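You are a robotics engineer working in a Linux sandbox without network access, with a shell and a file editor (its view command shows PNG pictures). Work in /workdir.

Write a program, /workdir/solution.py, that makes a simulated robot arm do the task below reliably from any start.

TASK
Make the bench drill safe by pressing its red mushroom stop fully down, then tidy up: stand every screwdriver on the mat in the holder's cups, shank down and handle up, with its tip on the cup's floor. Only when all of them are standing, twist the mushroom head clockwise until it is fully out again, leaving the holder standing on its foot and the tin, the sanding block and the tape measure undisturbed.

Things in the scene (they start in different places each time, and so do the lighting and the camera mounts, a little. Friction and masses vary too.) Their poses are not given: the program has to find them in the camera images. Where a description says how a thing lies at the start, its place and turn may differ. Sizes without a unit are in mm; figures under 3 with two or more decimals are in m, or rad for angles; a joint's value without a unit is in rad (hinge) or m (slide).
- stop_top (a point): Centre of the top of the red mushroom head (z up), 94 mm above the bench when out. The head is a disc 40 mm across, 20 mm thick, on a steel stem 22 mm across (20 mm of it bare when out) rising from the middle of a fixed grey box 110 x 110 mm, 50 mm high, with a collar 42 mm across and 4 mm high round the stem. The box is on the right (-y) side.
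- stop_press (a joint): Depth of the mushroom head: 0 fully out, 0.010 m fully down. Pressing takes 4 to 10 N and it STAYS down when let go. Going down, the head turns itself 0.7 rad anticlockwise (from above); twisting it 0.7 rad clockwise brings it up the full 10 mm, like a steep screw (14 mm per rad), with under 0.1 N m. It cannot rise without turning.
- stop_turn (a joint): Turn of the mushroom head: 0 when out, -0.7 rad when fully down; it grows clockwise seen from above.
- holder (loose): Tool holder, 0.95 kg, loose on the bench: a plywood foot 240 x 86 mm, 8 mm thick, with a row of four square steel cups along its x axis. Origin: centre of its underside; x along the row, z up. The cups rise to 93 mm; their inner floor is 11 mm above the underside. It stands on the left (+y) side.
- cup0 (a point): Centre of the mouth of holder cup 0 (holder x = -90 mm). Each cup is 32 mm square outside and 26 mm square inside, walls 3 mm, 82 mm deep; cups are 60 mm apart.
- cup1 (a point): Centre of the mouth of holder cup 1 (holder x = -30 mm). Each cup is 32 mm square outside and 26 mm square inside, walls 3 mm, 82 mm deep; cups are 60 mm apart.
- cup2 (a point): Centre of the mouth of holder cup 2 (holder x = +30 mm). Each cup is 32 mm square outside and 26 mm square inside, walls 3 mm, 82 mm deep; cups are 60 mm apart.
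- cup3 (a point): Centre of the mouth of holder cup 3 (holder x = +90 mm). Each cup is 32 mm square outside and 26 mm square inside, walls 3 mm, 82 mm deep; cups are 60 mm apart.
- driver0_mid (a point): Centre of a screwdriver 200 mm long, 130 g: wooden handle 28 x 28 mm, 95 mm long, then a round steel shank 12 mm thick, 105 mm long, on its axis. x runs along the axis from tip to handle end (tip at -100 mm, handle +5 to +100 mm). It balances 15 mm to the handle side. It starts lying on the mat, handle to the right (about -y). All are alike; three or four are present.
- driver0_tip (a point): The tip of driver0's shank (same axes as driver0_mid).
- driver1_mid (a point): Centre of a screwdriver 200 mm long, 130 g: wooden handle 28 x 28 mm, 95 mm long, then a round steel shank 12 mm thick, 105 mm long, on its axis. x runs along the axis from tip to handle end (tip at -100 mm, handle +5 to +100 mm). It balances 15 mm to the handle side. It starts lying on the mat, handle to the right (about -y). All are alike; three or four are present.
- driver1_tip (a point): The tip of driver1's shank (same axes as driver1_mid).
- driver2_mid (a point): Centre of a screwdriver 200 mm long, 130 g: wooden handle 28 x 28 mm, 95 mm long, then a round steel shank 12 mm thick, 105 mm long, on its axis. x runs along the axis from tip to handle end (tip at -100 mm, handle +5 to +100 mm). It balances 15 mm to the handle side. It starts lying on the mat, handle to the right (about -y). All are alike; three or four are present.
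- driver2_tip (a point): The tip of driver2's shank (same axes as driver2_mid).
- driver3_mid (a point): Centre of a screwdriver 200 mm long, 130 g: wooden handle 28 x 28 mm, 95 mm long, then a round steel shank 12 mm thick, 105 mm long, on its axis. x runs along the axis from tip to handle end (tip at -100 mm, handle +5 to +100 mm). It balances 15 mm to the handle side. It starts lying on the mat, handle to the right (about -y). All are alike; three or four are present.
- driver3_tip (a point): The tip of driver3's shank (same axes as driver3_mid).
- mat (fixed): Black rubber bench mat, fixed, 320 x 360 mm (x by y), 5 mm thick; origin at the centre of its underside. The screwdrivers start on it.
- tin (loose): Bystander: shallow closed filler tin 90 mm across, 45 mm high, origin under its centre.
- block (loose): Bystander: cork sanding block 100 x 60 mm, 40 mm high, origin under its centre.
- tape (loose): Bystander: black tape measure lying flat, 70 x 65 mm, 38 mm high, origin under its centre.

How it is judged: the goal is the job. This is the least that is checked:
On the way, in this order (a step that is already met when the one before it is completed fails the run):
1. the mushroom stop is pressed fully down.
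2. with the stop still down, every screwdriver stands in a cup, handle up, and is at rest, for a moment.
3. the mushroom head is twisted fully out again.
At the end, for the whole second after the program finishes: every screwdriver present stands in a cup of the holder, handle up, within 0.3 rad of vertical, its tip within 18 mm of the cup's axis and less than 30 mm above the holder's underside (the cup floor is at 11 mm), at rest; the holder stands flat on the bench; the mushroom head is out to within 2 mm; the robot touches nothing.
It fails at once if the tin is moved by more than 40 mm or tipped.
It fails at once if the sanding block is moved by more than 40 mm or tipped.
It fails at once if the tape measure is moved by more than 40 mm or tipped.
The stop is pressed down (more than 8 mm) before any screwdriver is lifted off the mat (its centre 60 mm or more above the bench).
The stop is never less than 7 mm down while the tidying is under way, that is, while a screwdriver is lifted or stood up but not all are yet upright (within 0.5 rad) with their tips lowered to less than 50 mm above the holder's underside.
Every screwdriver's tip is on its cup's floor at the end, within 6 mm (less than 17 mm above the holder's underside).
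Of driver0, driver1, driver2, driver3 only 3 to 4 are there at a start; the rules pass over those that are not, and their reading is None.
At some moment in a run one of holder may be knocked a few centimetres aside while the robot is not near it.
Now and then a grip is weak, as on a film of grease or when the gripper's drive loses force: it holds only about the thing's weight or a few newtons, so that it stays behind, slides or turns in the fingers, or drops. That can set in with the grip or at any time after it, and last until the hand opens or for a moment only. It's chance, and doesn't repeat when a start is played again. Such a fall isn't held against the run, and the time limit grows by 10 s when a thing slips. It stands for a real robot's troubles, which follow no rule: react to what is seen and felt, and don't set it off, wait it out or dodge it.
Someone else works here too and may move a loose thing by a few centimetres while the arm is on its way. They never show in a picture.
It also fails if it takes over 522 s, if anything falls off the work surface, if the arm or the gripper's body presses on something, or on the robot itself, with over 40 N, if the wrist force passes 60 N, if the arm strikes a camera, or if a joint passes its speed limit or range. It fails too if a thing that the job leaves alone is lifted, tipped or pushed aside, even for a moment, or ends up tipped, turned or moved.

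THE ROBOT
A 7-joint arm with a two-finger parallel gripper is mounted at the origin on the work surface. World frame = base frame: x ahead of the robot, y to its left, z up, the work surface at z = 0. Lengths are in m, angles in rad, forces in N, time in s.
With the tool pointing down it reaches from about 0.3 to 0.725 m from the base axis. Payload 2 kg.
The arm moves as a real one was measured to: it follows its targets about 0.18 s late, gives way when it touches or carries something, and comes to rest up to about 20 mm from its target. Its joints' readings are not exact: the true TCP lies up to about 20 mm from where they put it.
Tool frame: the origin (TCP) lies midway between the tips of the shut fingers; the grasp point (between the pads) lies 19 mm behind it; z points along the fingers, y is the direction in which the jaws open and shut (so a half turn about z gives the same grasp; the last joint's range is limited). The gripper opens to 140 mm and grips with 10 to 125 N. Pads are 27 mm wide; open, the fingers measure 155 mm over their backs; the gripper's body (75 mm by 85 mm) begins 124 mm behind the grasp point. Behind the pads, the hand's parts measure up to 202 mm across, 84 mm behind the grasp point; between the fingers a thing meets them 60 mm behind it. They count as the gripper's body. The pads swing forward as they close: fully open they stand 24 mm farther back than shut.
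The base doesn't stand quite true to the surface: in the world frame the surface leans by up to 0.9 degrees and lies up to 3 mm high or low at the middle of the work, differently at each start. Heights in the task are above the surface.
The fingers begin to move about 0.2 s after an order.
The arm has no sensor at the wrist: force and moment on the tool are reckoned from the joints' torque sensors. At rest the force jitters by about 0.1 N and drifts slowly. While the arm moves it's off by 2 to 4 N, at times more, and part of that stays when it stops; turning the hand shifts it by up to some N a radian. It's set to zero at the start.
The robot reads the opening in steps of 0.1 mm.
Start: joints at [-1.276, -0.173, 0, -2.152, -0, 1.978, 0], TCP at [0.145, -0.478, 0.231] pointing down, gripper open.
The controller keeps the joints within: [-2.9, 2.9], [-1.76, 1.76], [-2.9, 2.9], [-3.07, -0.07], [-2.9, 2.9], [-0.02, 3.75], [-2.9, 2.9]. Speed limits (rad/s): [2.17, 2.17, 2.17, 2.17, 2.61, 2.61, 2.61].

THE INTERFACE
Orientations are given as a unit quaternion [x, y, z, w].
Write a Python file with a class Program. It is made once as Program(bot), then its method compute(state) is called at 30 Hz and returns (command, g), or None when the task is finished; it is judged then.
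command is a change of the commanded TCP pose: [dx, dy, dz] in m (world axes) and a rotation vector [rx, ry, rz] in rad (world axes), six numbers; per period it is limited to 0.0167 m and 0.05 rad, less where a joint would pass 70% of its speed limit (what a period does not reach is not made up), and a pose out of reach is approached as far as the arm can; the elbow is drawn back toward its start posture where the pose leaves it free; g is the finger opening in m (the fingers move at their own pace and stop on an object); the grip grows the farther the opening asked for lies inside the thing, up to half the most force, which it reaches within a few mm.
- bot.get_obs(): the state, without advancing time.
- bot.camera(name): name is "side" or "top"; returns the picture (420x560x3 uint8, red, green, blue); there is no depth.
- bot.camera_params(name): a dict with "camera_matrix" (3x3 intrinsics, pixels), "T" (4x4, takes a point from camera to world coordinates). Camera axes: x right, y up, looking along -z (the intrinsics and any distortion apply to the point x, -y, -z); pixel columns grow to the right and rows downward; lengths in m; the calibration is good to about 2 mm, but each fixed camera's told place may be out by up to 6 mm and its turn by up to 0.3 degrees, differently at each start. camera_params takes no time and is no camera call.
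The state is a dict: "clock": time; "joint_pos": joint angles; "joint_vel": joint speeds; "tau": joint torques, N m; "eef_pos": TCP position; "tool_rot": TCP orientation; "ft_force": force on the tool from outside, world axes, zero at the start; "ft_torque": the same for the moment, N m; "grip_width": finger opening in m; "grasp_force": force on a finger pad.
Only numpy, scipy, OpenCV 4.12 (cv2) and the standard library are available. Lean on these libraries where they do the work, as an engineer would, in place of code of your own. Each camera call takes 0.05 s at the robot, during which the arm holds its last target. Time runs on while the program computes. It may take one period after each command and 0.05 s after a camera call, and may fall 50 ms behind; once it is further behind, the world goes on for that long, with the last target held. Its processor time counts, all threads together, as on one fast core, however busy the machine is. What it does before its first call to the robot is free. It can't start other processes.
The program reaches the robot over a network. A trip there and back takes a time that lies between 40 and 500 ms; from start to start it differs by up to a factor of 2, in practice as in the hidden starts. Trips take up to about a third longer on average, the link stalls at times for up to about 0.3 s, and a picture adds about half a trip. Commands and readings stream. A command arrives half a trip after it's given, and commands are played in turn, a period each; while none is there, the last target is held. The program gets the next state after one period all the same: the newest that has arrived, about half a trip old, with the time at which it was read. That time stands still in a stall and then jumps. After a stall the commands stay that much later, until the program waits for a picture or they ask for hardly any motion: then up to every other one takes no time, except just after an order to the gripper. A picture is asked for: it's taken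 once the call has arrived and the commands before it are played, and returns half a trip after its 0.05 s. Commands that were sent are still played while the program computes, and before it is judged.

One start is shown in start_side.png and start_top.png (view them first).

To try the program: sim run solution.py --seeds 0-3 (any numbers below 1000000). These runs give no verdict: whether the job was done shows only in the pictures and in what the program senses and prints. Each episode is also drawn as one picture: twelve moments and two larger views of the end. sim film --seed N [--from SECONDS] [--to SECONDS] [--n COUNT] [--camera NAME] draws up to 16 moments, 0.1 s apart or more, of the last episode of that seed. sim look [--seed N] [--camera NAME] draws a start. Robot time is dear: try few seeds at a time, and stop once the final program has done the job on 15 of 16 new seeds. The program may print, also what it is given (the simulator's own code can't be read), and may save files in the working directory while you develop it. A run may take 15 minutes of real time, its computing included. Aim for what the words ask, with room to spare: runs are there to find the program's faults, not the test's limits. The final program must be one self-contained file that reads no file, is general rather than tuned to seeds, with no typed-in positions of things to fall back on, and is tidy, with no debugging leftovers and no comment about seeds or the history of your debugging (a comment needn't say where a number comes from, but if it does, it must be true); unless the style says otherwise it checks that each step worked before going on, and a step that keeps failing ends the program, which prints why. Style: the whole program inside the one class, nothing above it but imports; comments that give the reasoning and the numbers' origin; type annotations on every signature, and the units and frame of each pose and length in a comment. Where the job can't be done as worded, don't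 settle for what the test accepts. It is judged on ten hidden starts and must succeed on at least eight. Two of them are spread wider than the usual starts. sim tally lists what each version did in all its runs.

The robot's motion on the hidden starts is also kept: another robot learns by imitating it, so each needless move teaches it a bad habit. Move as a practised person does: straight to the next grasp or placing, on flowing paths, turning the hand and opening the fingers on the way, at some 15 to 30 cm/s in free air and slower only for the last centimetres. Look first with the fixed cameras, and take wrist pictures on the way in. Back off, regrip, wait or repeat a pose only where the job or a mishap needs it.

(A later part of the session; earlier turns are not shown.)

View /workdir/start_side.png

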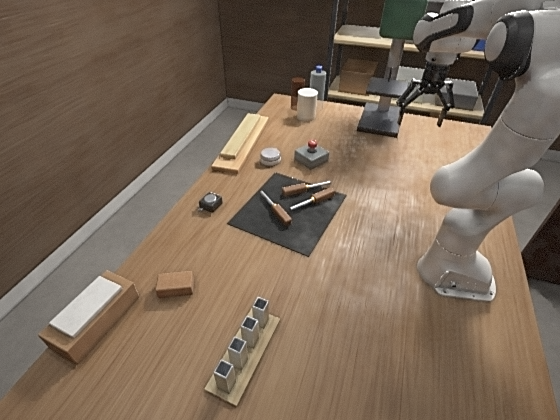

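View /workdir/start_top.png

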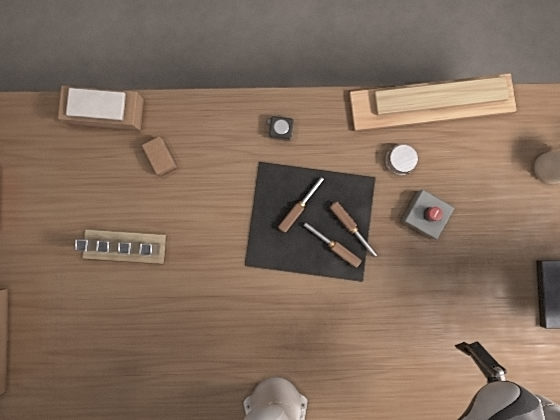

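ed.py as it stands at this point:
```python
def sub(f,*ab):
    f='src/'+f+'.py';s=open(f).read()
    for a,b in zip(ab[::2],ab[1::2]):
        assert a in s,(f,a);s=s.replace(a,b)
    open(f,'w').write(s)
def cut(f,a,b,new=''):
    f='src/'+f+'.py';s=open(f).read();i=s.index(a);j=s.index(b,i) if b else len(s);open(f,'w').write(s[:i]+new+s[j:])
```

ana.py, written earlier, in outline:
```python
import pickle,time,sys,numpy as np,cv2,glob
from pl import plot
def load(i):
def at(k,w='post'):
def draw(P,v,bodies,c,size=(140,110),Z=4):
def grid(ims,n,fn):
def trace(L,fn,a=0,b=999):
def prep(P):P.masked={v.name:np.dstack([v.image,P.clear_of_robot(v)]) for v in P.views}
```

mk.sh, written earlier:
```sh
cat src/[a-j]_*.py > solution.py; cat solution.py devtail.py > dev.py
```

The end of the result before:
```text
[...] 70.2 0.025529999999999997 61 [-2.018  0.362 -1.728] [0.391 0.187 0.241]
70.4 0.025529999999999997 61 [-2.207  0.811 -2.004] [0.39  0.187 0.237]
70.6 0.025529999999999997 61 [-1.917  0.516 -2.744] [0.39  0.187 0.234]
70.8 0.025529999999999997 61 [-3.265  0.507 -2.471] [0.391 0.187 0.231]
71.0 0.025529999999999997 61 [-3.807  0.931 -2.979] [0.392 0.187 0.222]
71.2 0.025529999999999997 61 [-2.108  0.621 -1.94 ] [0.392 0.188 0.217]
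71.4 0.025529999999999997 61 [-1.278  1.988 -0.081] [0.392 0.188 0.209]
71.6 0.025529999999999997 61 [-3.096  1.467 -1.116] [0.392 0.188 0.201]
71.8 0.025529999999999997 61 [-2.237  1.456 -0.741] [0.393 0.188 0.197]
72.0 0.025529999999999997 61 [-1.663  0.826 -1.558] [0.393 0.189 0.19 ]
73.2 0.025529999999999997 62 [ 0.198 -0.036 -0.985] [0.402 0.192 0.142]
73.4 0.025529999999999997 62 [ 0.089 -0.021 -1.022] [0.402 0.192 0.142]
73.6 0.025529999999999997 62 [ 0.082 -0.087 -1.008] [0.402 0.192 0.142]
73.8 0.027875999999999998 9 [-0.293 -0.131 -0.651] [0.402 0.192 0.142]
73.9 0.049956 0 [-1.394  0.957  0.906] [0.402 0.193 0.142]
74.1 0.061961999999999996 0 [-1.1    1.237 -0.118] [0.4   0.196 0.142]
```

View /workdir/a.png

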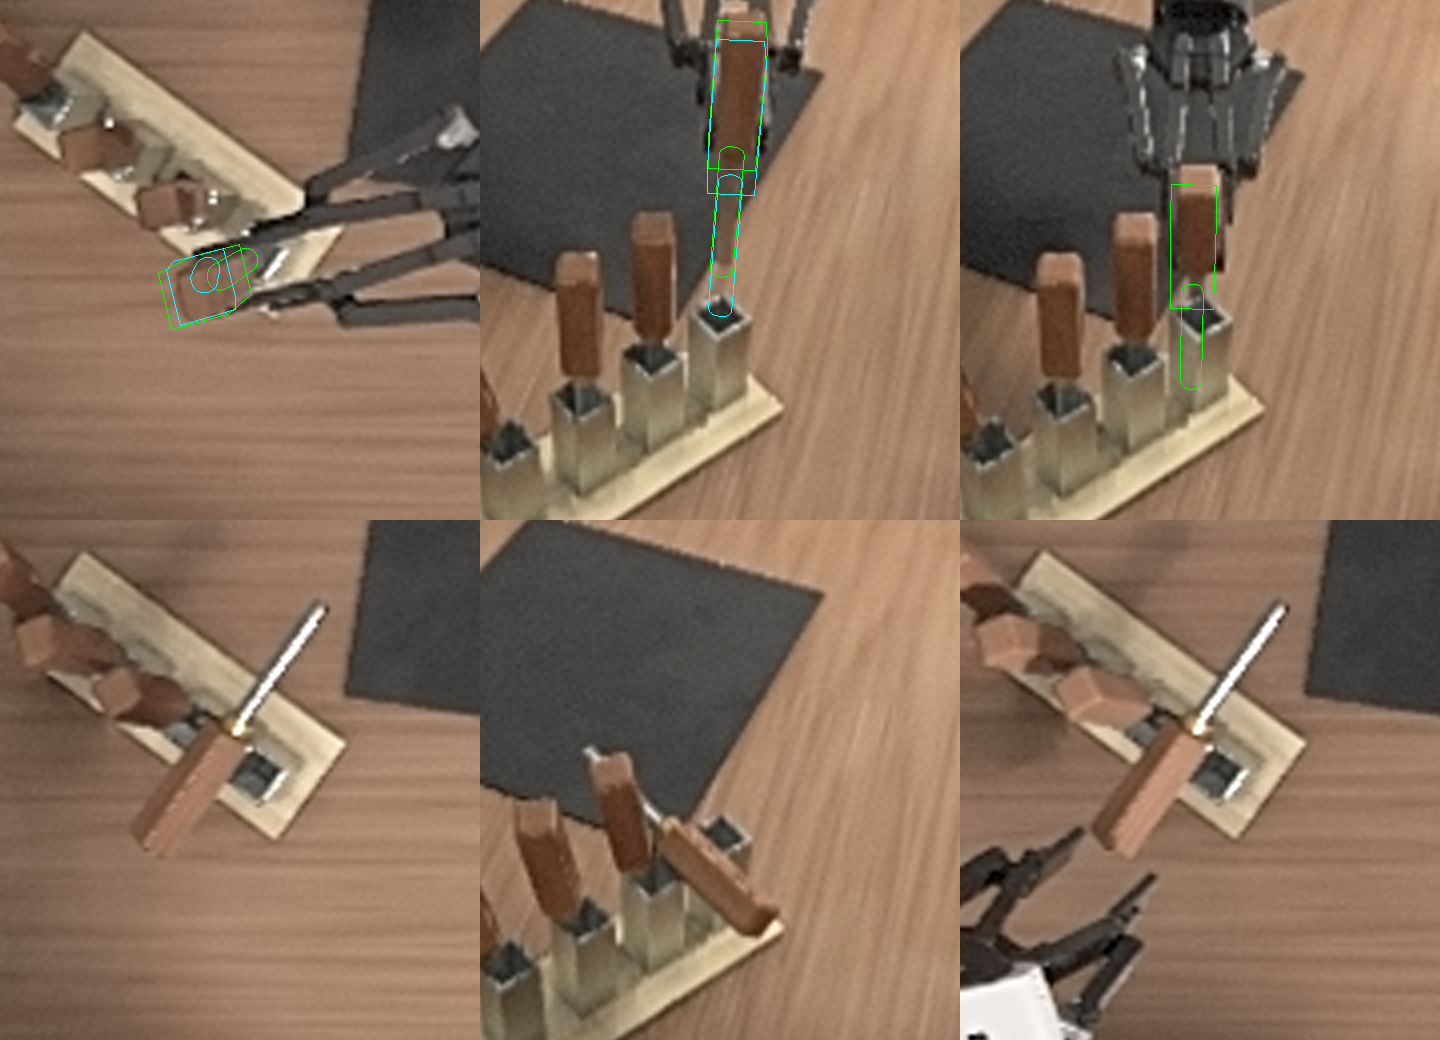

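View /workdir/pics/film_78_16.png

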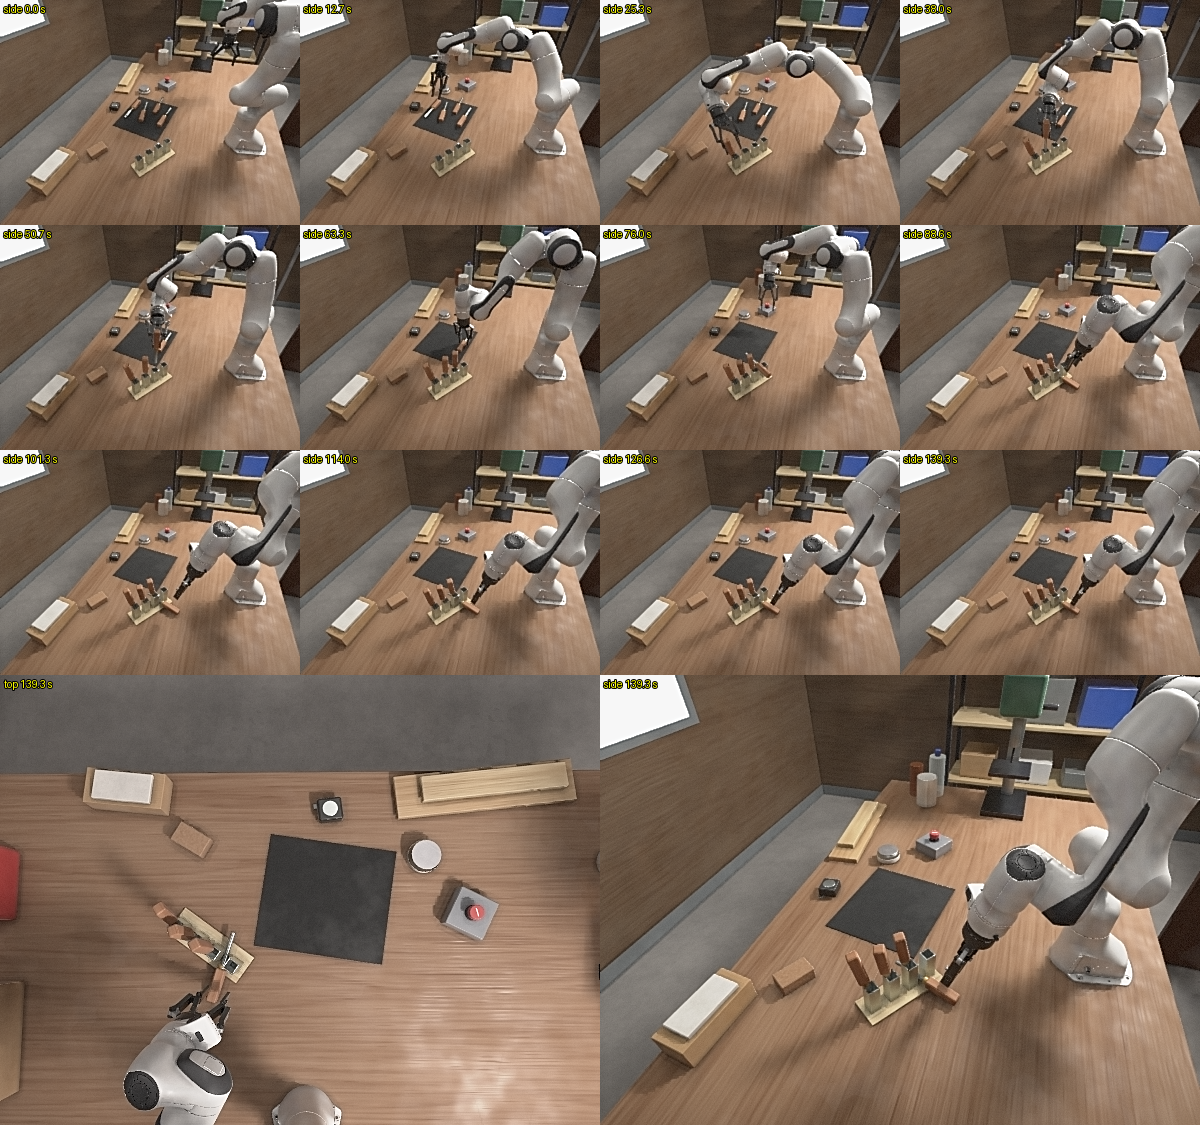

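```bash
cd /workdir && export OMP_NUM_THREADS=1 OPENBLAS_NUM_THREADS=1; cp solution.py sol_old.py; cat t5.py; nproc; sed -n 1,75p src/f2_fit.py
```

```text
from ana import *
for r in range(int(sys.argv[1]),len(RUNS)):
    L,K=load(r)
    for i,k in enumerate(K):
        if k['pre']['held'] is None or len(k['views'])<2 or k['pre']['goal'][2,3]<.2:continue
        o=f'{r} {i:2d}'
        for m in (0,1):
            P=at(k);H=P.pose('hand');h=P.held
            if m:P.handles(P.filled)
            fit=lambda g,re,st:P.fit_driver(lambda x:H@P.in_hand(x),g,re,st,lambda x:(x[:,0]>0)&(x[:,0]<.108),new=True)
            s,a=fit(h,(0.004, 0.003, 0.02), (0.002, 0.0015, 0.01));_,ro=fit(h + [0.015, 0, 0], (0.015, 0.012, .3), (0.015, 0.004, 0.035));s2,b=fit(np.array([0.054, *ro[1:]]), (0.054, 0.003, 0.03), (0.0035, 0.003, 0.03))
            tip=lambda x:P.place(np.linalg.inv(P.in_hand(h))@P.in_hand(x),P.TIP)[[0,2]]*1e3+[100,0]
            o+=f' | {s:.2f} {tip(a).round(0)} rival {s2:.2f} {tip(b).round(0)}'
        print(o)
    g=np.array([[l[0]['clock'],l[0]['grasp_force'],l[0]['grip_width'],l[-1] is not None,l[2][2,3]] for l in L]);w=(g[:,3]>0)&(g[:,1]<40)
    if w.any():
        j=np.argmax(w);print('weak',[(round(a,2),round(b),round(c*1e3,1),round(z*1e3)) for a,b,c,_,z in g[j-9:j+24:3].tolist()])
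1
    # ------------------------------------------------------------------ fitting screwdrivers

    def driver_rim(self, view: View, poses: np.ndarray) -> tuple[np.ndarray, ...]:
        """Pixels on screwdrivers' outlines, their normals, whether each is bare, and the handles' axes.

        In order: 9 along the shank and 9 along the handle on one side, the same on the other side,
        the tip, 3 round the handle's end, and 3 on the near edge of that end if it faces the camera.
        """
        stations = np.concatenate([np.linspace(-0.094, -0.014, 9), np.linspace(0.012, 0.094, 9)])
        marks = np.vstack([np.outer([*stations, -0.1, 0.005, 0.0995], [1, 0, 0]),
                           np.eye(3)[1:] * 0.01 + [0.094, 0, 0]])  # m, screwdriver frame
        world = self.place(poses, marks)
        pixels = self.project(view, world).astype(np.float32)
        axis, tip, neck, butt = pixels[:, :18], pixels[:, 18:19], pixels[:, 19:20], pixels[:, 20:21]
        along = (butt - tip) / (np.linalg.norm(butt - tip, axis=2, keepdims=True) + 1e-6)
        across = along[..., ::-1] * np.float32([1, -1])
        # How far the handle's section reaches in four directions: a square with rounded corners.
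        slanted = [0.77 * along + side * across for side in (0.64, -0.64)]  # 40 degrees either way
        ways = np.concatenate([across, along, *slanted], axis=1)
        section = pixels[:, 21:] - axis[:, 17:]  # pixels per 10 mm along its two sides
        share = ways @ section.transpose(0, 2, 1)
        size = np.linalg.norm(share, axis=2, keepdims=True) + 1e-6
        corners = (0.95 * np.tanh(5 * share / size) + 0.37 * share / size) @ section
        reach = np.sum(corners * ways, axis=2, keepdims=True)
        depth = np.float32((view.mount[:3, 3] - world[:, :18]) @ view.mount[:3, 2:3])
        half = np.concatenate([0.53 * size[:, :1], reach[:, :1]], axis=1).repeat(9, axis=1)
        half = half * depth[:, 17:] / depth
        rim = np.concatenate([axis + half * across, axis - half * across, tip - 0.25 * size[:, 1:2] * along,
                              butt + corners[:, 1:], butt - corners[:, 1:]], axis=1)
        normals = np.concatenate([across.repeat(18, axis=1), -across.repeat(18, axis=1), -along,
                                  ways[:, 1:], -ways[:, 1:]], axis=1)
        bare = np.sum((neck - rim) * along, axis=2) > reach[:, 1] + 1  # not in front of or behind the handle
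        bare[:, np.r_[9:18, 27:36, 37:40]] = True
        toward = view.mount[:3, 3] - world[:, 20]
        facing = np.sum(toward * poses[:, :3, 0], axis=1) > 0.6 * np.linalg.norm(toward, axis=1)
        bare[:, 40:] = facing[:, None]
        return rim, normals, bare, axis[:, 9:]

    def evidence(self, poses: np.ndarray, new: bool = False, shank: bool = True) -> np.ndarray:
        """How strongly the pictures speak for (+) or against (-) a screwdriver at each pose.

        Both its sides must show as edges, of any colour since steel mirrors its surroundings, and
        the handle must be wooden. What the robot hides counts neither way. With new, edges that
        were there in the first pictures do not count. One clear view on the mat gives about 3.5.
        """
        # Three rim points make a stretch: averaging them before taking the size quells the noise.
        # Stretches 0 to 5 run up one side, 6 to 11 up the other; 12 is the tip, 13 and 14 the far end.
        stretches = np.float32(np.r_[np.arange(37) // 3, 13, 13, 13, 14, 14, 14] == np.arange(15)[:, None])
        opposite, handle = np.r_[6:12, 0:6, 12, 14, 13], np.r_[3:6, 9:12, 13, 14]
        total = np.zeros(len(poses))
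        for view in self.views:
            rim, normals, bare, axis = self.driver_rim(view, poses)
            within, without = rim - 0.9 * normals, rim + 0.9 * normals
            image = self.masked[view.name]
            inside, outside, core = (self.sample(image, at) for at in (within, without, axis))
            seen = np.float32(bare & (inside[..., 3] + outside[..., 3] > 1.9))
            seen[:, np.r_[0:9, 18:27, 36]] *= shank
            drops = [(inside - outside)[..., :3]]
            if new:
                first = self.first[view.name]
                drops.append(drops[0] - self.sample(first, within) + self.sample(first, without))
            count = seen @ stretches.T
            size = np.min([np.linalg.norm(stretches @ (d * seen[..., None]), axis=2) for d in drops], axis=0)
            edge = size / (size + 20 * np.maximum(count, 1))
            edge = (edge + np.minimum(edge, np.where(count > 0, edge, 1)[:, opposite])) / 2
            ratios = core[..., :3] / (core[..., :3].sum(axis=2, keepdims=True) + 30)
            wooden = np.clip((ratios[..., 0] - ratios[..., 2] - 0.03) / 0.04, 0, 1)
            # The holder's foot is paler wood, but from the side so is the sheen on a lying handle.
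            if view.name == "top" or not shank:
                wooden *= np.clip((0.095 - ratios @ self.PLYWOOD) / 0.025, 0, 1)
            wooden = np.where(core[..., 3] > 0.9, wooden, 1)
            edge[:, handle] *= wooden.reshape(-1, 3, 3).mean(axis=2)[:, [0, 1, 2, 0, 1, 2, 2, 2]]
            # Bare bench gives about 0.25 from its grain, a faint true edge 0.5, a clear one 0.8.
            total += (edge - 0.36) * count @ np.r_[np.ones(12), 2.5, 1.5, 1.5] / 6
        return total
```

```bash
cd /workdir && export OMP_NUM_THREADS=1 OPENBLAS_NUM_THREADS=1; python3 - <<'E'
from ed import *
sub('f2_fit','''        the tip, 3 round the handle's end, and 3 on the near edge of that end if it faces the camera.
''','''        the tip, 3 round the handle's end, 3 on the near edge of that end if it faces the camera, and
        3 round the handle's shoulder.
''',
'butt + corners[:, 1:], butt - corners[:, 1:]], axis=1)','butt + corners[:, 1:], butt - corners[:, 1:], neck - corners[:, 1:]], axis=1)',
'ways[:, 1:], -ways[:, 1:]], axis=1)','ways[:, 1:], -ways[:, 1:], -ways[:, 1:]], axis=1)',
'np.r_[9:18, 27:36, 37:40]','np.r_[9:18, 27:36, 37:46]','bare[:, 40:] =','bare[:, 40:43] =',
'> 0.6 * np.linalg.norm(toward','> FAC * np.linalg.norm(toward',
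'''12 is the tip, 13 and 14 the far end.
        stretches = np.float32(np.r_[np.arange(37) // 3, 13, 13, 13, 14, 14, 14] == np.arange(15)[:, None])
        opposite, handle = np.r_[6:12, 0:6, 12, 14, 13], np.r_[3:6, 9:12, 13, 14]
''','''12 is the tip, 13 and 14 are the
        # handle's end, and 15 is its shoulder.
        stretches = np.float32(np.r_[0:37, 39:48] // 3 == np.arange(16)[:, None])
        opposite, handle = np.r_[6:12, 0:6, 12, 14, 13, 15], np.r_[3:6, 9:12, 13:16]
''','[0, 1, 2, 0, 1, 2, 2, 2]]','[0, 1, 2, 0, 1, 2, 2, 2, 0]]','2.5, 1.5, 1.5] / 6','2.5, 1.5, 1.5, SH] / 6')
E
sh mk.sh; cat > t25.py <<'E'
from ana import *
import ana
C=[]
for r in range(2,len(RUNS)):
    if '2590.515' in RUNS[r]:continue
    L,K=load(r)
    for i,k in enumerate(K[:-1]):
        if k['pre']['held'] is None or len(k['views'])<2 or k['pre']['goal'][2,3]<.2 or K[i-1]['pre']['held'] is not None or 'post' not in k:continue
        t=k['pre']['state']['clock'];f=[l[0]['grasp_force'] for l in L if t-5<l[0]['clock']<t and l[6] is not None]
        if not f or min(f)<40:continue
        P=at(k);P.first=dict(ana.FIRST);C.append((r,i,P))
print(len(C))
for ana.FAC,ana.SH in ((.6,0),(.6,2),(.35,2),(.35,3)):
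    R=[];E=[];rng=np.random.default_rng(0)
    for r,i,P in C:
        H=P.pose('hand');h=P.held.copy();P.handles(P.filled[-2:])
        fit=lambda g,re,st:P.fit_driver(lambda x:H@P.in_hand(x),g,re,st,lambda x:(x[:,0]>0)&(x[:,0]<.108),new=True)
        wide=lambda g:fit(np.array([0.054, *fit(g + [0.015, 0, 0], (0.015, 0.012, .3), (0.015, 0.004, 0.035))[1][1:]]), (0.054, 0.003, 0.03), (0.0035, 0.003, 0.03))
        s,a=fit(h,(0.004, 0.003, 0.02), (0.002, 0.0015, 0.01));s2,b=wide(h)
        tip=lambda x:P.place(np.linalg.inv(P.in_hand(h))@P.in_hand(x),P.TIP)[[0,2]]*1e3+[100,0]
        R.append((s,s2,*tip(a),*tip(b)))
        if abs(tip(b)[1])>5 and s2>s+.15:print('   ',r,i,np.round(R[-1],2))
        g=h+[-rng.uniform(0,.02),0,rng.choice([-1,1])*rng.uniform(.06,.25)];s3,_=fit(g,(0.004, 0.003, 0.02), (0.002, 0.0015, 0.01));s4,c=wide(g);E.append((s3,s4,abs(tip(c)[1])))
    R=np.array(R);E=np.array(E)
    print(ana.FAC,ana.SH,'base',np.percentile(R[:,0],[0,5,50]),'tiperr',np.percentile(abs(R[:,3]),[50,95]),'rival>5mm',(abs(R[:,5])>5).mean().round(2),'| slip: found',(E[:,2]<5).mean().round(2),'gain',np.percentile(E[:,1]-E[:,0],[10,25,50]),'ratio-rule',(E[:,1]>1.3*E[:,0]+.55).mean().round(2))
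E
python3 t25.py
```

```text
64
    2 4 [ 2.23  2.89 -1.13  3.54 -7.91  7.12]
    3 3 [ 1.31  1.73 -2.32  2.6  -9.27  7.2 ]
    3 5 [  0.99   1.52   1.8   -2.07 -12.42  10.09]
    4 13 [ 1.16  1.37 -0.24  0.63 -5.56  5.11]
    4 16 [ 1.34  1.76 -1.52  0.82 -2.87 23.23]
    7 12 [ 0.95  1.87  1.73  2.82 -9.64  6.75]
    10 3 [ 0.99  1.79 -0.86  1.13 -2.59 16.54]
    15 12 [ 1.43  1.6  -3.02  3.78 -4.74  6.39]
    19 8 [  1.28   2.    -1.55   0.21 -11.51   5.25]
    19 14 [ 1.48  2.52 -0.9   3.78  0.46  5.43]
    20 20 [ 1.73  2.05 -2.56  4.15 -9.55  6.36]
    22 11 [  0.92   1.36  -1.73   1.04 -15.46  17.18]
    22 18 [ 1.97  2.21 -0.97 -1.48 -3.13 -5.59]
    24 12 [  0.41   1.23  -1.71  -2.13 -11.76 -27.52]
0.6 0 base [0.412 0.902 1.621] tiperr [1.163 3.743] rival>5mm 0.36 | slip: found 0.66 gain [0.746 0.956 1.752] ratio-rule 0.83
    2 4 [ 2.43  2.82 -4.02  3.03 -7.91  7.12]
    3 5 [  1.     1.54   0.29  -2.49 -15.96   9.97]
    4 13 [ 1.76  1.95  0.5   1.12 -1.62  5.58]
    4 16 [ 1.29  1.6  -1.52  0.82 -1.38 19.32]
    5 3 [1.04 1.55 1.28 0.17 6.78 5.52]
    7 12 [ 1.18  2.13 -2.26  2.16 -9.2   7.07]
    10 3 [  1.34   1.95  -3.77   2.19 -10.47  18.3 ]
    19 8 [  1.71   2.46  -1.55   0.21 -12.37   7.94]
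    19 14 [ 1.54  2.63 -0.64  3.74 -0.88  5.55]
    19 17 [  1.13   1.33   2.02   0.66 -10.04 -26.82]
    20 20 [ 1.71  2.   -1.81  4.52 -9.97  7.8 ]
    22 11 [ 0.64  1.45  0.29  0.83 -0.53 17.1 ]
    24 6 [ 1.21  1.51 -0.27  4.36 -2.62  8.09]
    24 12 [  0.4    1.13  -0.71   1.35 -12.19 -27.59]
    25 3 [ 1.95  2.25  0.5   1.87  1.93 -5.11]
0.6 2 base [0.404 1.007 1.786] tiperr [1.389 3.919] rival>5mm 0.28 | slip: found 0.7 gain [0.442 1.031 1.773] ratio-rule 0.84
    2 4 [ 2.43  2.82 -4.02  3.03 -7.91  7.12]
    3 5 [  1.     1.54   0.29  -2.49 -15.96   9.97]
    4 13 [ 1.76  1.95  0.5   1.12 -1.62  5.58]
    4 16 [ 1.29  1.7  -1.52  0.82 -1.38 19.32]
    5 3 [1.04 1.55 1.28 0.17 6.78 5.52]
    7 12 [ 1.18  2.13 -2.26  2.16 -9.2   7.07]
    10 3 [  1.34   1.95  -3.77   2.19 -10.47  18.3 ]
    19 8 [  1.71   2.46  -1.55   0.21 -12.37   7.94]
    19 14 [ 1.54  2.63 -0.64  3.74 -0.88  5.55]
    19 17 [  1.13   1.4    2.02   0.66  -9.4  -27.6 ]
    20 20 [ 1.71  2.   -1.81  4.52 -9.97  7.8 ]
    22 11 [ 0.64  1.45  0.29  0.83 -0.53 17.1 ]
    24 6 [ 1.21  1.51 -0.27  4.36 -2.62  8.09]
    24 12 [  0.29   1.09   2.26  -1.09 -12.19 -27.59]
    25 3 [ 1.95  2.25  0.5   1.87  1.93 -5.11]
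0.35 2 base [0.289 1.007 1.816] tiperr [1.389 3.919] rival>5mm 0.28 | slip: found 0.69 gain [0.488 1.03  1.773] ratio-rule 0.84
    2 4 [ 2.46  2.82 -4.02  3.03 -6.97  7.23]
    3 5 [  1.01   1.69   0.29  -2.49 -14.74   9.49]
    4 8 [ 1.89  2.11  1.51 -1.95 -2.35 -8.37]
    4 16 [ 1.24  1.54  2.77 -0.83 -1.4  19.24]
    5 3 [ 1.11  1.56  1.29 -0.13  6.78  5.52]
    7 6 [ 1.26  1.49  1.46  2.41 -1.82  5.05]
    10 3 [  1.57   2.12  -3.77   2.19 -10.47  18.3 ]
    10 6 [ 1.2   1.39 -1.47 -1.03 -0.05  8.84]
    19 8 [  1.92   2.68  -1.55   0.21 -11.5    7.42]
    19 14 [ 1.57  2.73 -0.15  3.54 -0.88  5.55]
    19 17 [  1.05   1.43   1.77   0.47  -8.49 -27.81]
    20 20 [ 1.7   1.98 -1.81  4.52 -9.97  7.8 ]
    22 11 [ 0.56  1.56 -1.47  0.36 -0.53 17.1 ]
    24 3 [ 2.12  2.49 -1.25 -1.87 -2.96 -5.83]
    24 6 [ 1.27  1.55 -0.27  4.36 -2.62  8.09]
    24 12 [  0.28   1.05   2.26  -1.09 -12.19 -27.59]
0.35 3 base [0.276 1.012 1.917] tiperr [1.405 3.919] rival>5mm 0.34 | slip: found 0.67 gain [0.461 1.036 1.838] ratio-rule 0.81
```

```bash
cd /workdir && export OMP_NUM_THREADS=1 OPENBLAS_NUM_THREADS=1; cat > t26.py <<'E'
from ana import *
import ana
ana.FAC,ana.SH=.35,2
ims=[]
for r,i in ((24,12),(10,3),(22,11),(7,12),(3,5),(19,17),(19,8),(2,4)):
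    L,K=load(r);P=at(K[i]);T=P.pose('hand')@P.in_hand(P.held)
    for v in P.views:
        c=P.place(T,np.array([.02,0,0]));Z=7;size=(50,75);im=draw(P,v,[],c,size,Z);u=P.project(v,np.array([c]))[0];o=Z*(np.array(size)/2-u)
        rim,n,bare,ax=P.driver_rim(v,T[None]);m=P.sample(P.masked[v.name],rim)[0,:,3]
        for p,b,k in zip(rim[0],bare[0],m):
            if b:cv2.circle(im,np.int32((p*Z+o).round()).tolist(),2,(0,255,0) if k>.9 else (0,0,255),-1)
        ims.append(im)
grid(ims,6,'a.png')
E
python3 t26.py
```

View /workdir/a.png

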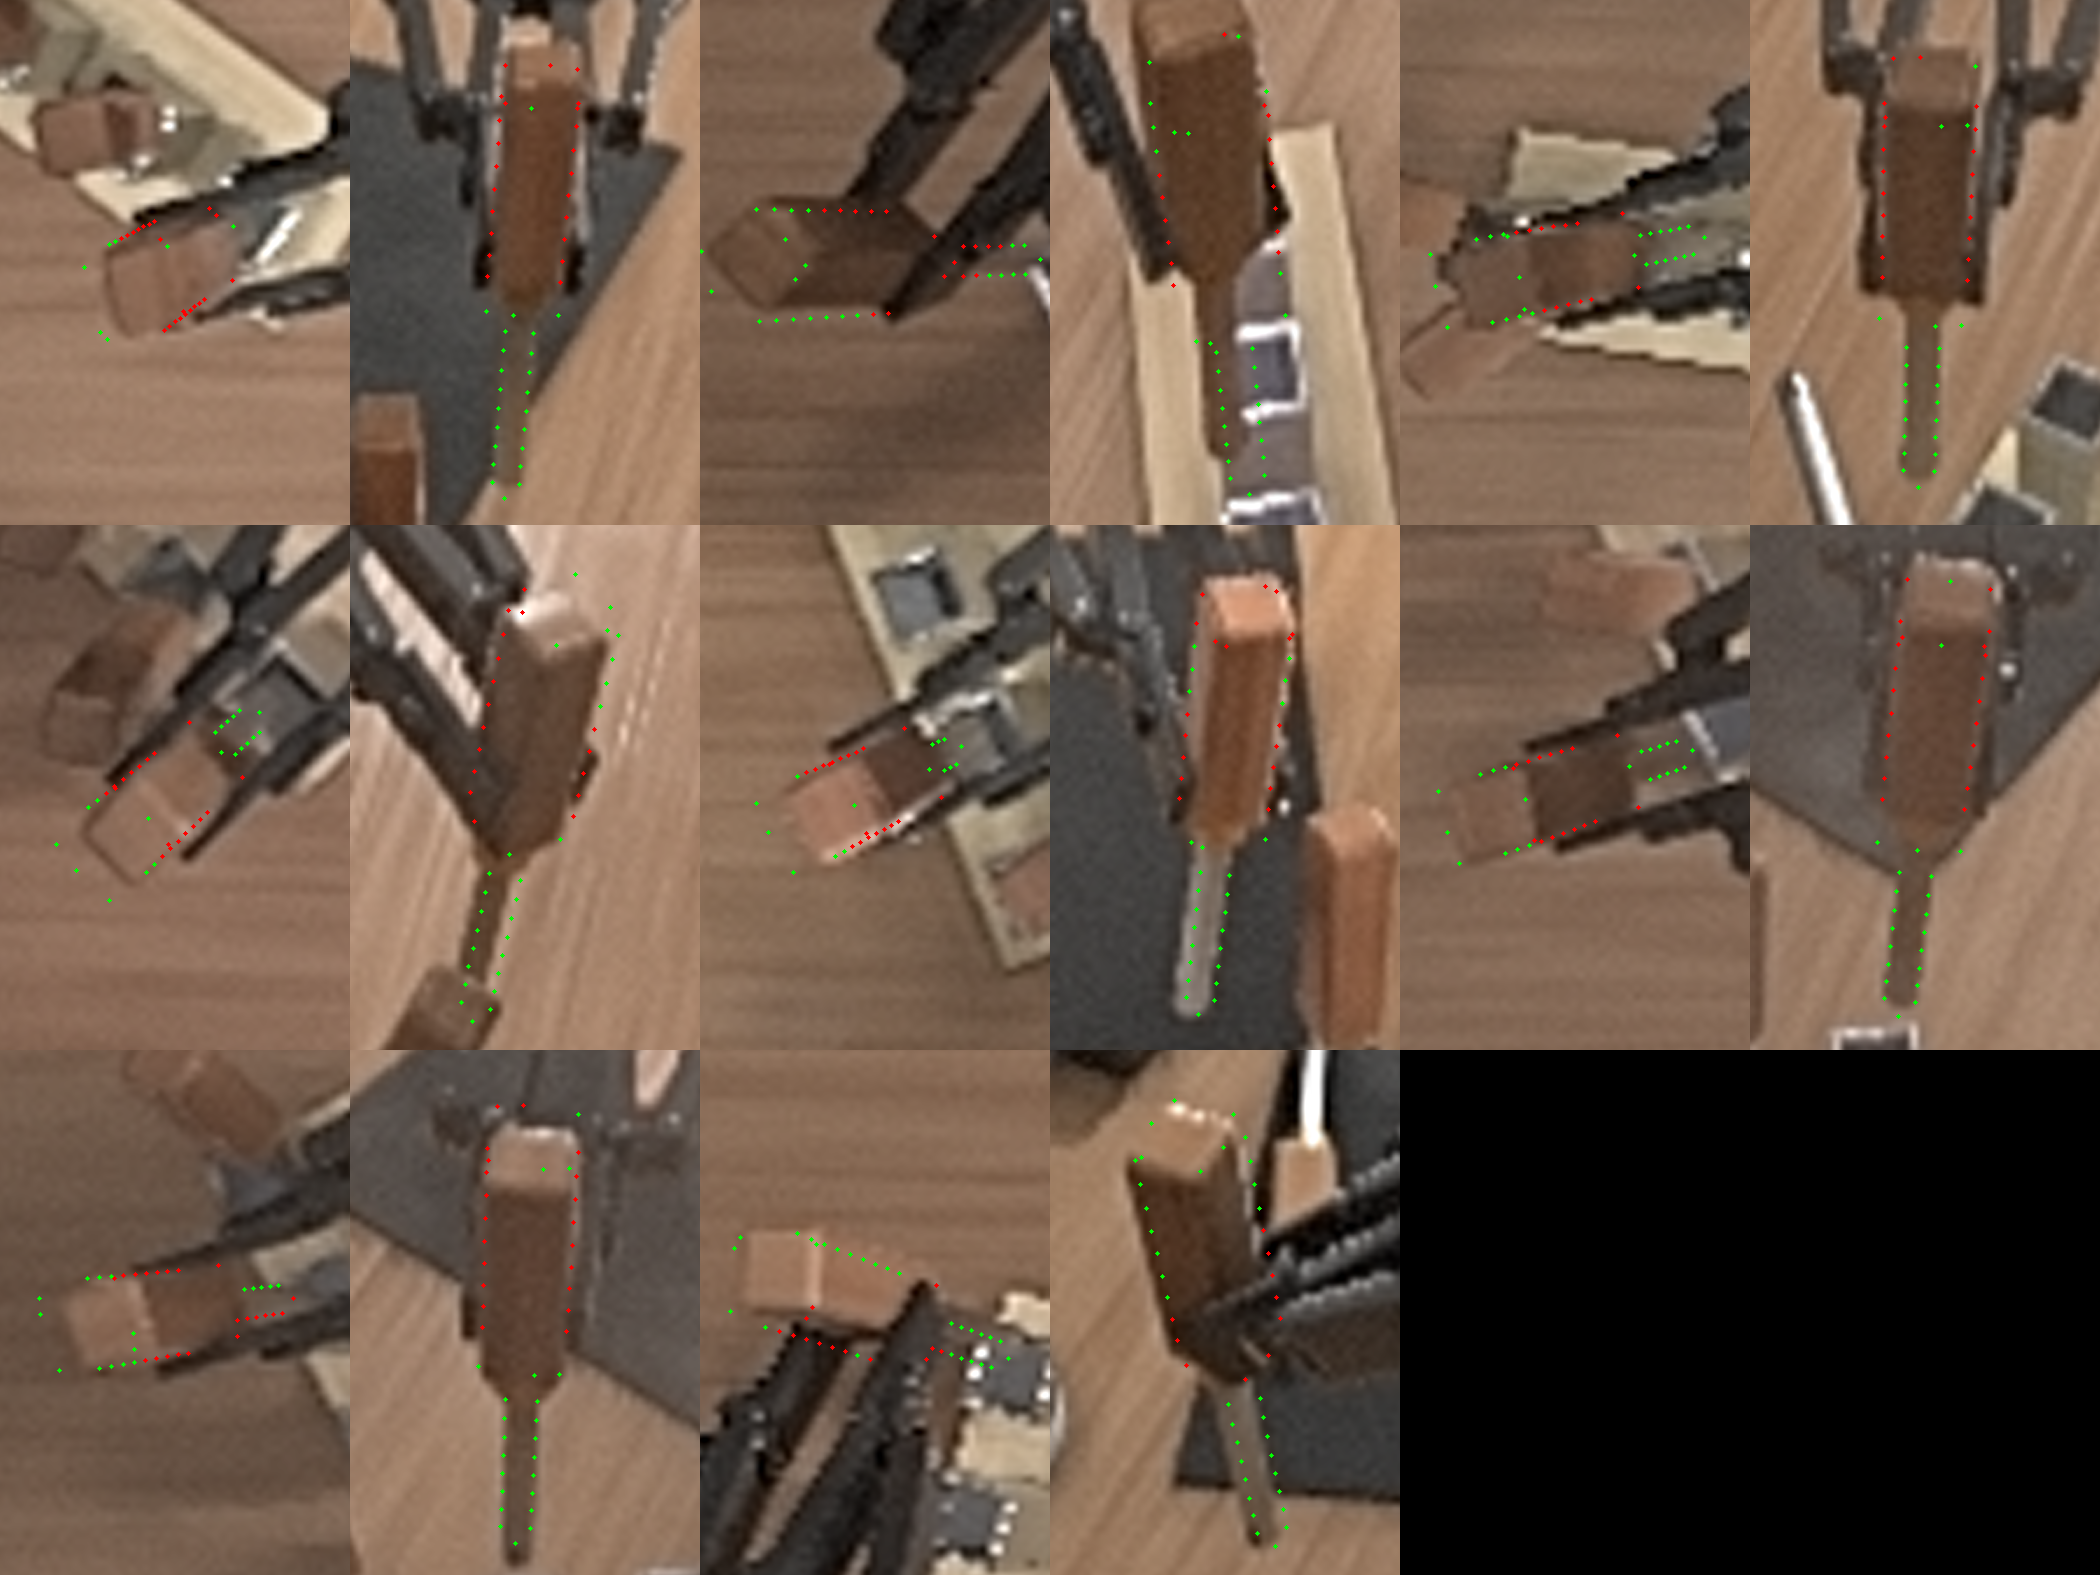

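```bash
cd /workdir && export OMP_NUM_THREADS=1 OPENBLAS_NUM_THREADS=1; python3 - <<'E'
from ed import *
sub('f2_fit','FAC','0.4','SH]','2.0]')
E
sh mk.sh; cat > t27.py <<'E'
exec(open('t25.py').read().split('for ana.FAC')[0])
R=[]
for r,i,P in C:
    H=P.pose('hand');h=P.held.copy();P.handles(P.filled[-2:])
    fit=lambda g,re,st:P.fit_driver(lambda x:H@P.in_hand(x),g,re,st,lambda x:(x[:,0]>0)&(x[:,0]<.108),new=True)
    s,a=fit(h,(0.01, 0.008, 0.03), (0.002, 0.002, 0.015))
    sg=-np.sign(np.cos(h[2]))
    D=np.linalg.inv(P.in_hand(h))@P.in_hand(a);los=(P.eyes[1]-H[:3,3])[:2];los/=np.linalg.norm(los)
    R.append((s,D[0,3]*1e3,sg*P.place(D,P.TIP)[2]*1e3,sg*P.place(D,-P.TIP)[2]*1e3,abs(H[:2,1]@los),sg*h[1]*1e3,abs(np.sin(h[2]))))
R=np.array(R);print('score slide tipz buttz side-on h1 tilt')
for m in (R[:,4]>.5,R[:,4]<=.5):print(m.sum());print(np.percentile(R[m],[10,25,50,75,90],axis=0))
E
python3 t27.py; cat > t28.py <<'E'
from ana import *
L,K=load('3910.854');P=at(K[14]);P.handles([1,2,3]);d=np.array([0.4224, 0.2044, 2.5732, 0.0925, 0.1452])
eye=P.eyes[0];out=[]
for h in np.arange(.02,.12,.01):
  for p in np.arange(-.9,.91,.1):
    g=d.copy();g[:2]=eye[:2]+(d[:2]-eye[:2])*(eye[2]-h)/(eye[2]-d[3]);g[3:]=h,p
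    out.append(P.fit_driver(P.lying,g,(.012,.012,.12,0,0),(.004,.004,.06,1,1)))
out.sort(key=lambda o:-o[0]);print(*out[:6],sep='\n')
grid([drawd(P,v,[(P.lying(out[0][1]),(0,255,0)),(P.lying(d),(0,0,255))],np.r_[d[:2],.05],(120,120),5) for v in P.views],2,'a.png')
print(P.find_drivers(P.views[0],d,.1,3))
E
python3 t28.py
```

View /workdir/a.png

```text
64
score slide tipz buttz side-on h1 tilt
31
[[ 1.705 -5.759 -1.433 -1.425  0.543  5.959  0.153]
 [ 2.062 -4.93   0.18  -0.31   0.725  6.611  0.494]
 [ 2.464 -3.234  0.912  1.319  0.797  7.369  0.565]
 [ 2.943  0.146  1.848  2.635  0.886  8.245  0.657]
 [ 3.211  1.307  2.438  4.119  0.964  9.816  0.661]]
33
[[ 1.14  -4.017 -1.625  0.396  0.029  4.715  0.149]
 [ 1.508 -2.26  -0.036  2.116  0.06   5.752  0.15 ]
 [ 1.744  0.283  2.274  3.215  0.167  6.686  0.296]
 [ 2.083  2.534  4.022  4.001  0.35   7.189  0.438]
 [ 2.351  5.859  5.21   4.357  0.426  8.304  0.567]]
(np.float64(3.55343234539032), array([ 0.431,  0.207,  2.491,  0.09 , -0.1  ]))
(np.float64(3.489038695891698), array([ 0.427,  0.206,  2.498,  0.1  , -0.   ]))
(np.float64(3.4185637782017393), array([ 0.426,  0.206,  2.581,  0.07 , -0.2  ]))
(np.float64(3.41475506623586), array([ 0.426,  0.203,  2.558,  0.09 , -0.   ]))
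(np.float64(3.4025560667117434), array([ 0.424,  0.213,  2.641,  0.04 , -0.5  ]))
(np.float64(3.266137085855007), array([ 0.429,  0.207,  2.618,  0.05 , -0.3  ]))
[(1.0005148649215698, array([0.439, 0.207, 2.52 ])), (0.873282790184021, array([0.508, 0.166, 5.76 ])), (0.26358044147491455, array([0.473, 0.2  , 5.49 ]))]
```

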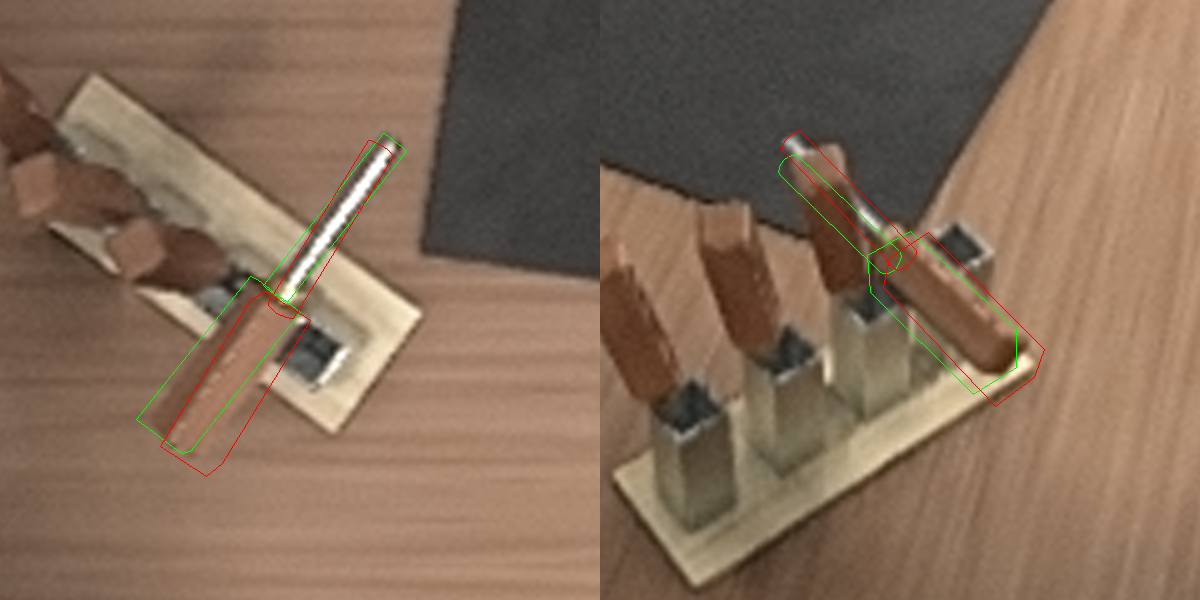

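```bash
cd /workdir && export OMP_NUM_THREADS=1 OPENBLAS_NUM_THREADS=1; cp src/f2_fit.py f2.bak; python3 - <<'E'
from ed import *
sub('f2_fit','-0.1, 0.005, 0.0995]','-0.1, NK, BT]','butt + corners[:, 1:], butt - corners[:, 1:], neck - corners[:, 1:]]','butt + CS*corners[:, 1:], butt - CS*corners[:, 1:], neck - CN*corners[:, 1:]]')
E
sh mk.sh; cat > t29.py <<'E'
exec(open('t25.py').read().split('for ana.FAC')[0])
ana.NK,ana.BT,ana.CS,ana.CN=.005,.0995,1,1
for r,i,P in C:P.handles(P.filled[-2:])
for ana.NK,ana.BT,ana.CS,ana.CN in ((.005,.0995,1,1),(.005,.0995,.88,1),(.005,.0995,.76,1),(.005,.098,.88,1),(.005,.101,.85,1),(.005,.0995,.88,.8),(.007,.0995,.88,.8),(.005,.0995,.88,.6)):
  R=[]
  for r,i,P in C:
    H=P.pose('hand');h=P.held.copy()
    s,a=P.fit_driver(lambda x:H@P.in_hand(x),h,(0.01, 0.008, 0.03), (0.002, 0.002, 0.015),new=True)
    sg=-np.sign(np.cos(h[2]))
    D=np.linalg.inv(P.in_hand(h))@P.in_hand(a)
    R.append((s,D[0,3]*1e3,sg*P.place(D,P.TIP)[2]*1e3,sg*P.place(D,-P.TIP)[2]*1e3))
  R=np.array(R);print(ana.NK,ana.BT,ana.CS,ana.CN,R.mean(0),R.std(0))
E
python3 t29.py; cp f2.bak src/f2_fit.py
```

```text
64
0.005 0.0995 1 1 [ 2.099 -1.001  1.411  1.909] [0.646 3.871 2.658 2.42 ]
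0.005 0.0995 0.88 1 [ 2.122 -0.93   1.01   1.684] [0.678 4.264 2.762 2.14 ]
0.005 0.0995 0.76 1 [ 2.053 -0.332  1.099  1.685] [0.687 4.196 2.372 2.05 ]
0.005 0.098 0.88 1 [ 2.129 -0.198  0.889  1.463] [0.668 4.627 2.545 2.111]
0.005 0.101 0.85 1 [ 2.108 -1.198  1.343  1.946] [0.673 4.149 2.586 2.225]
0.005 0.0995 0.88 0.8 [ 2.18  -1.804  1.148  1.594] [0.662 4.279 2.587 2.301]
0.007 0.0995 0.88 0.8 [ 2.192 -2.067  1.222  1.368] [0.641 3.909 2.724 2.259]
0.005 0.0995 0.88 0.6 [ 2.183 -2.287  1.29   1.372] [0.626 3.854 3.258 2.254]
```

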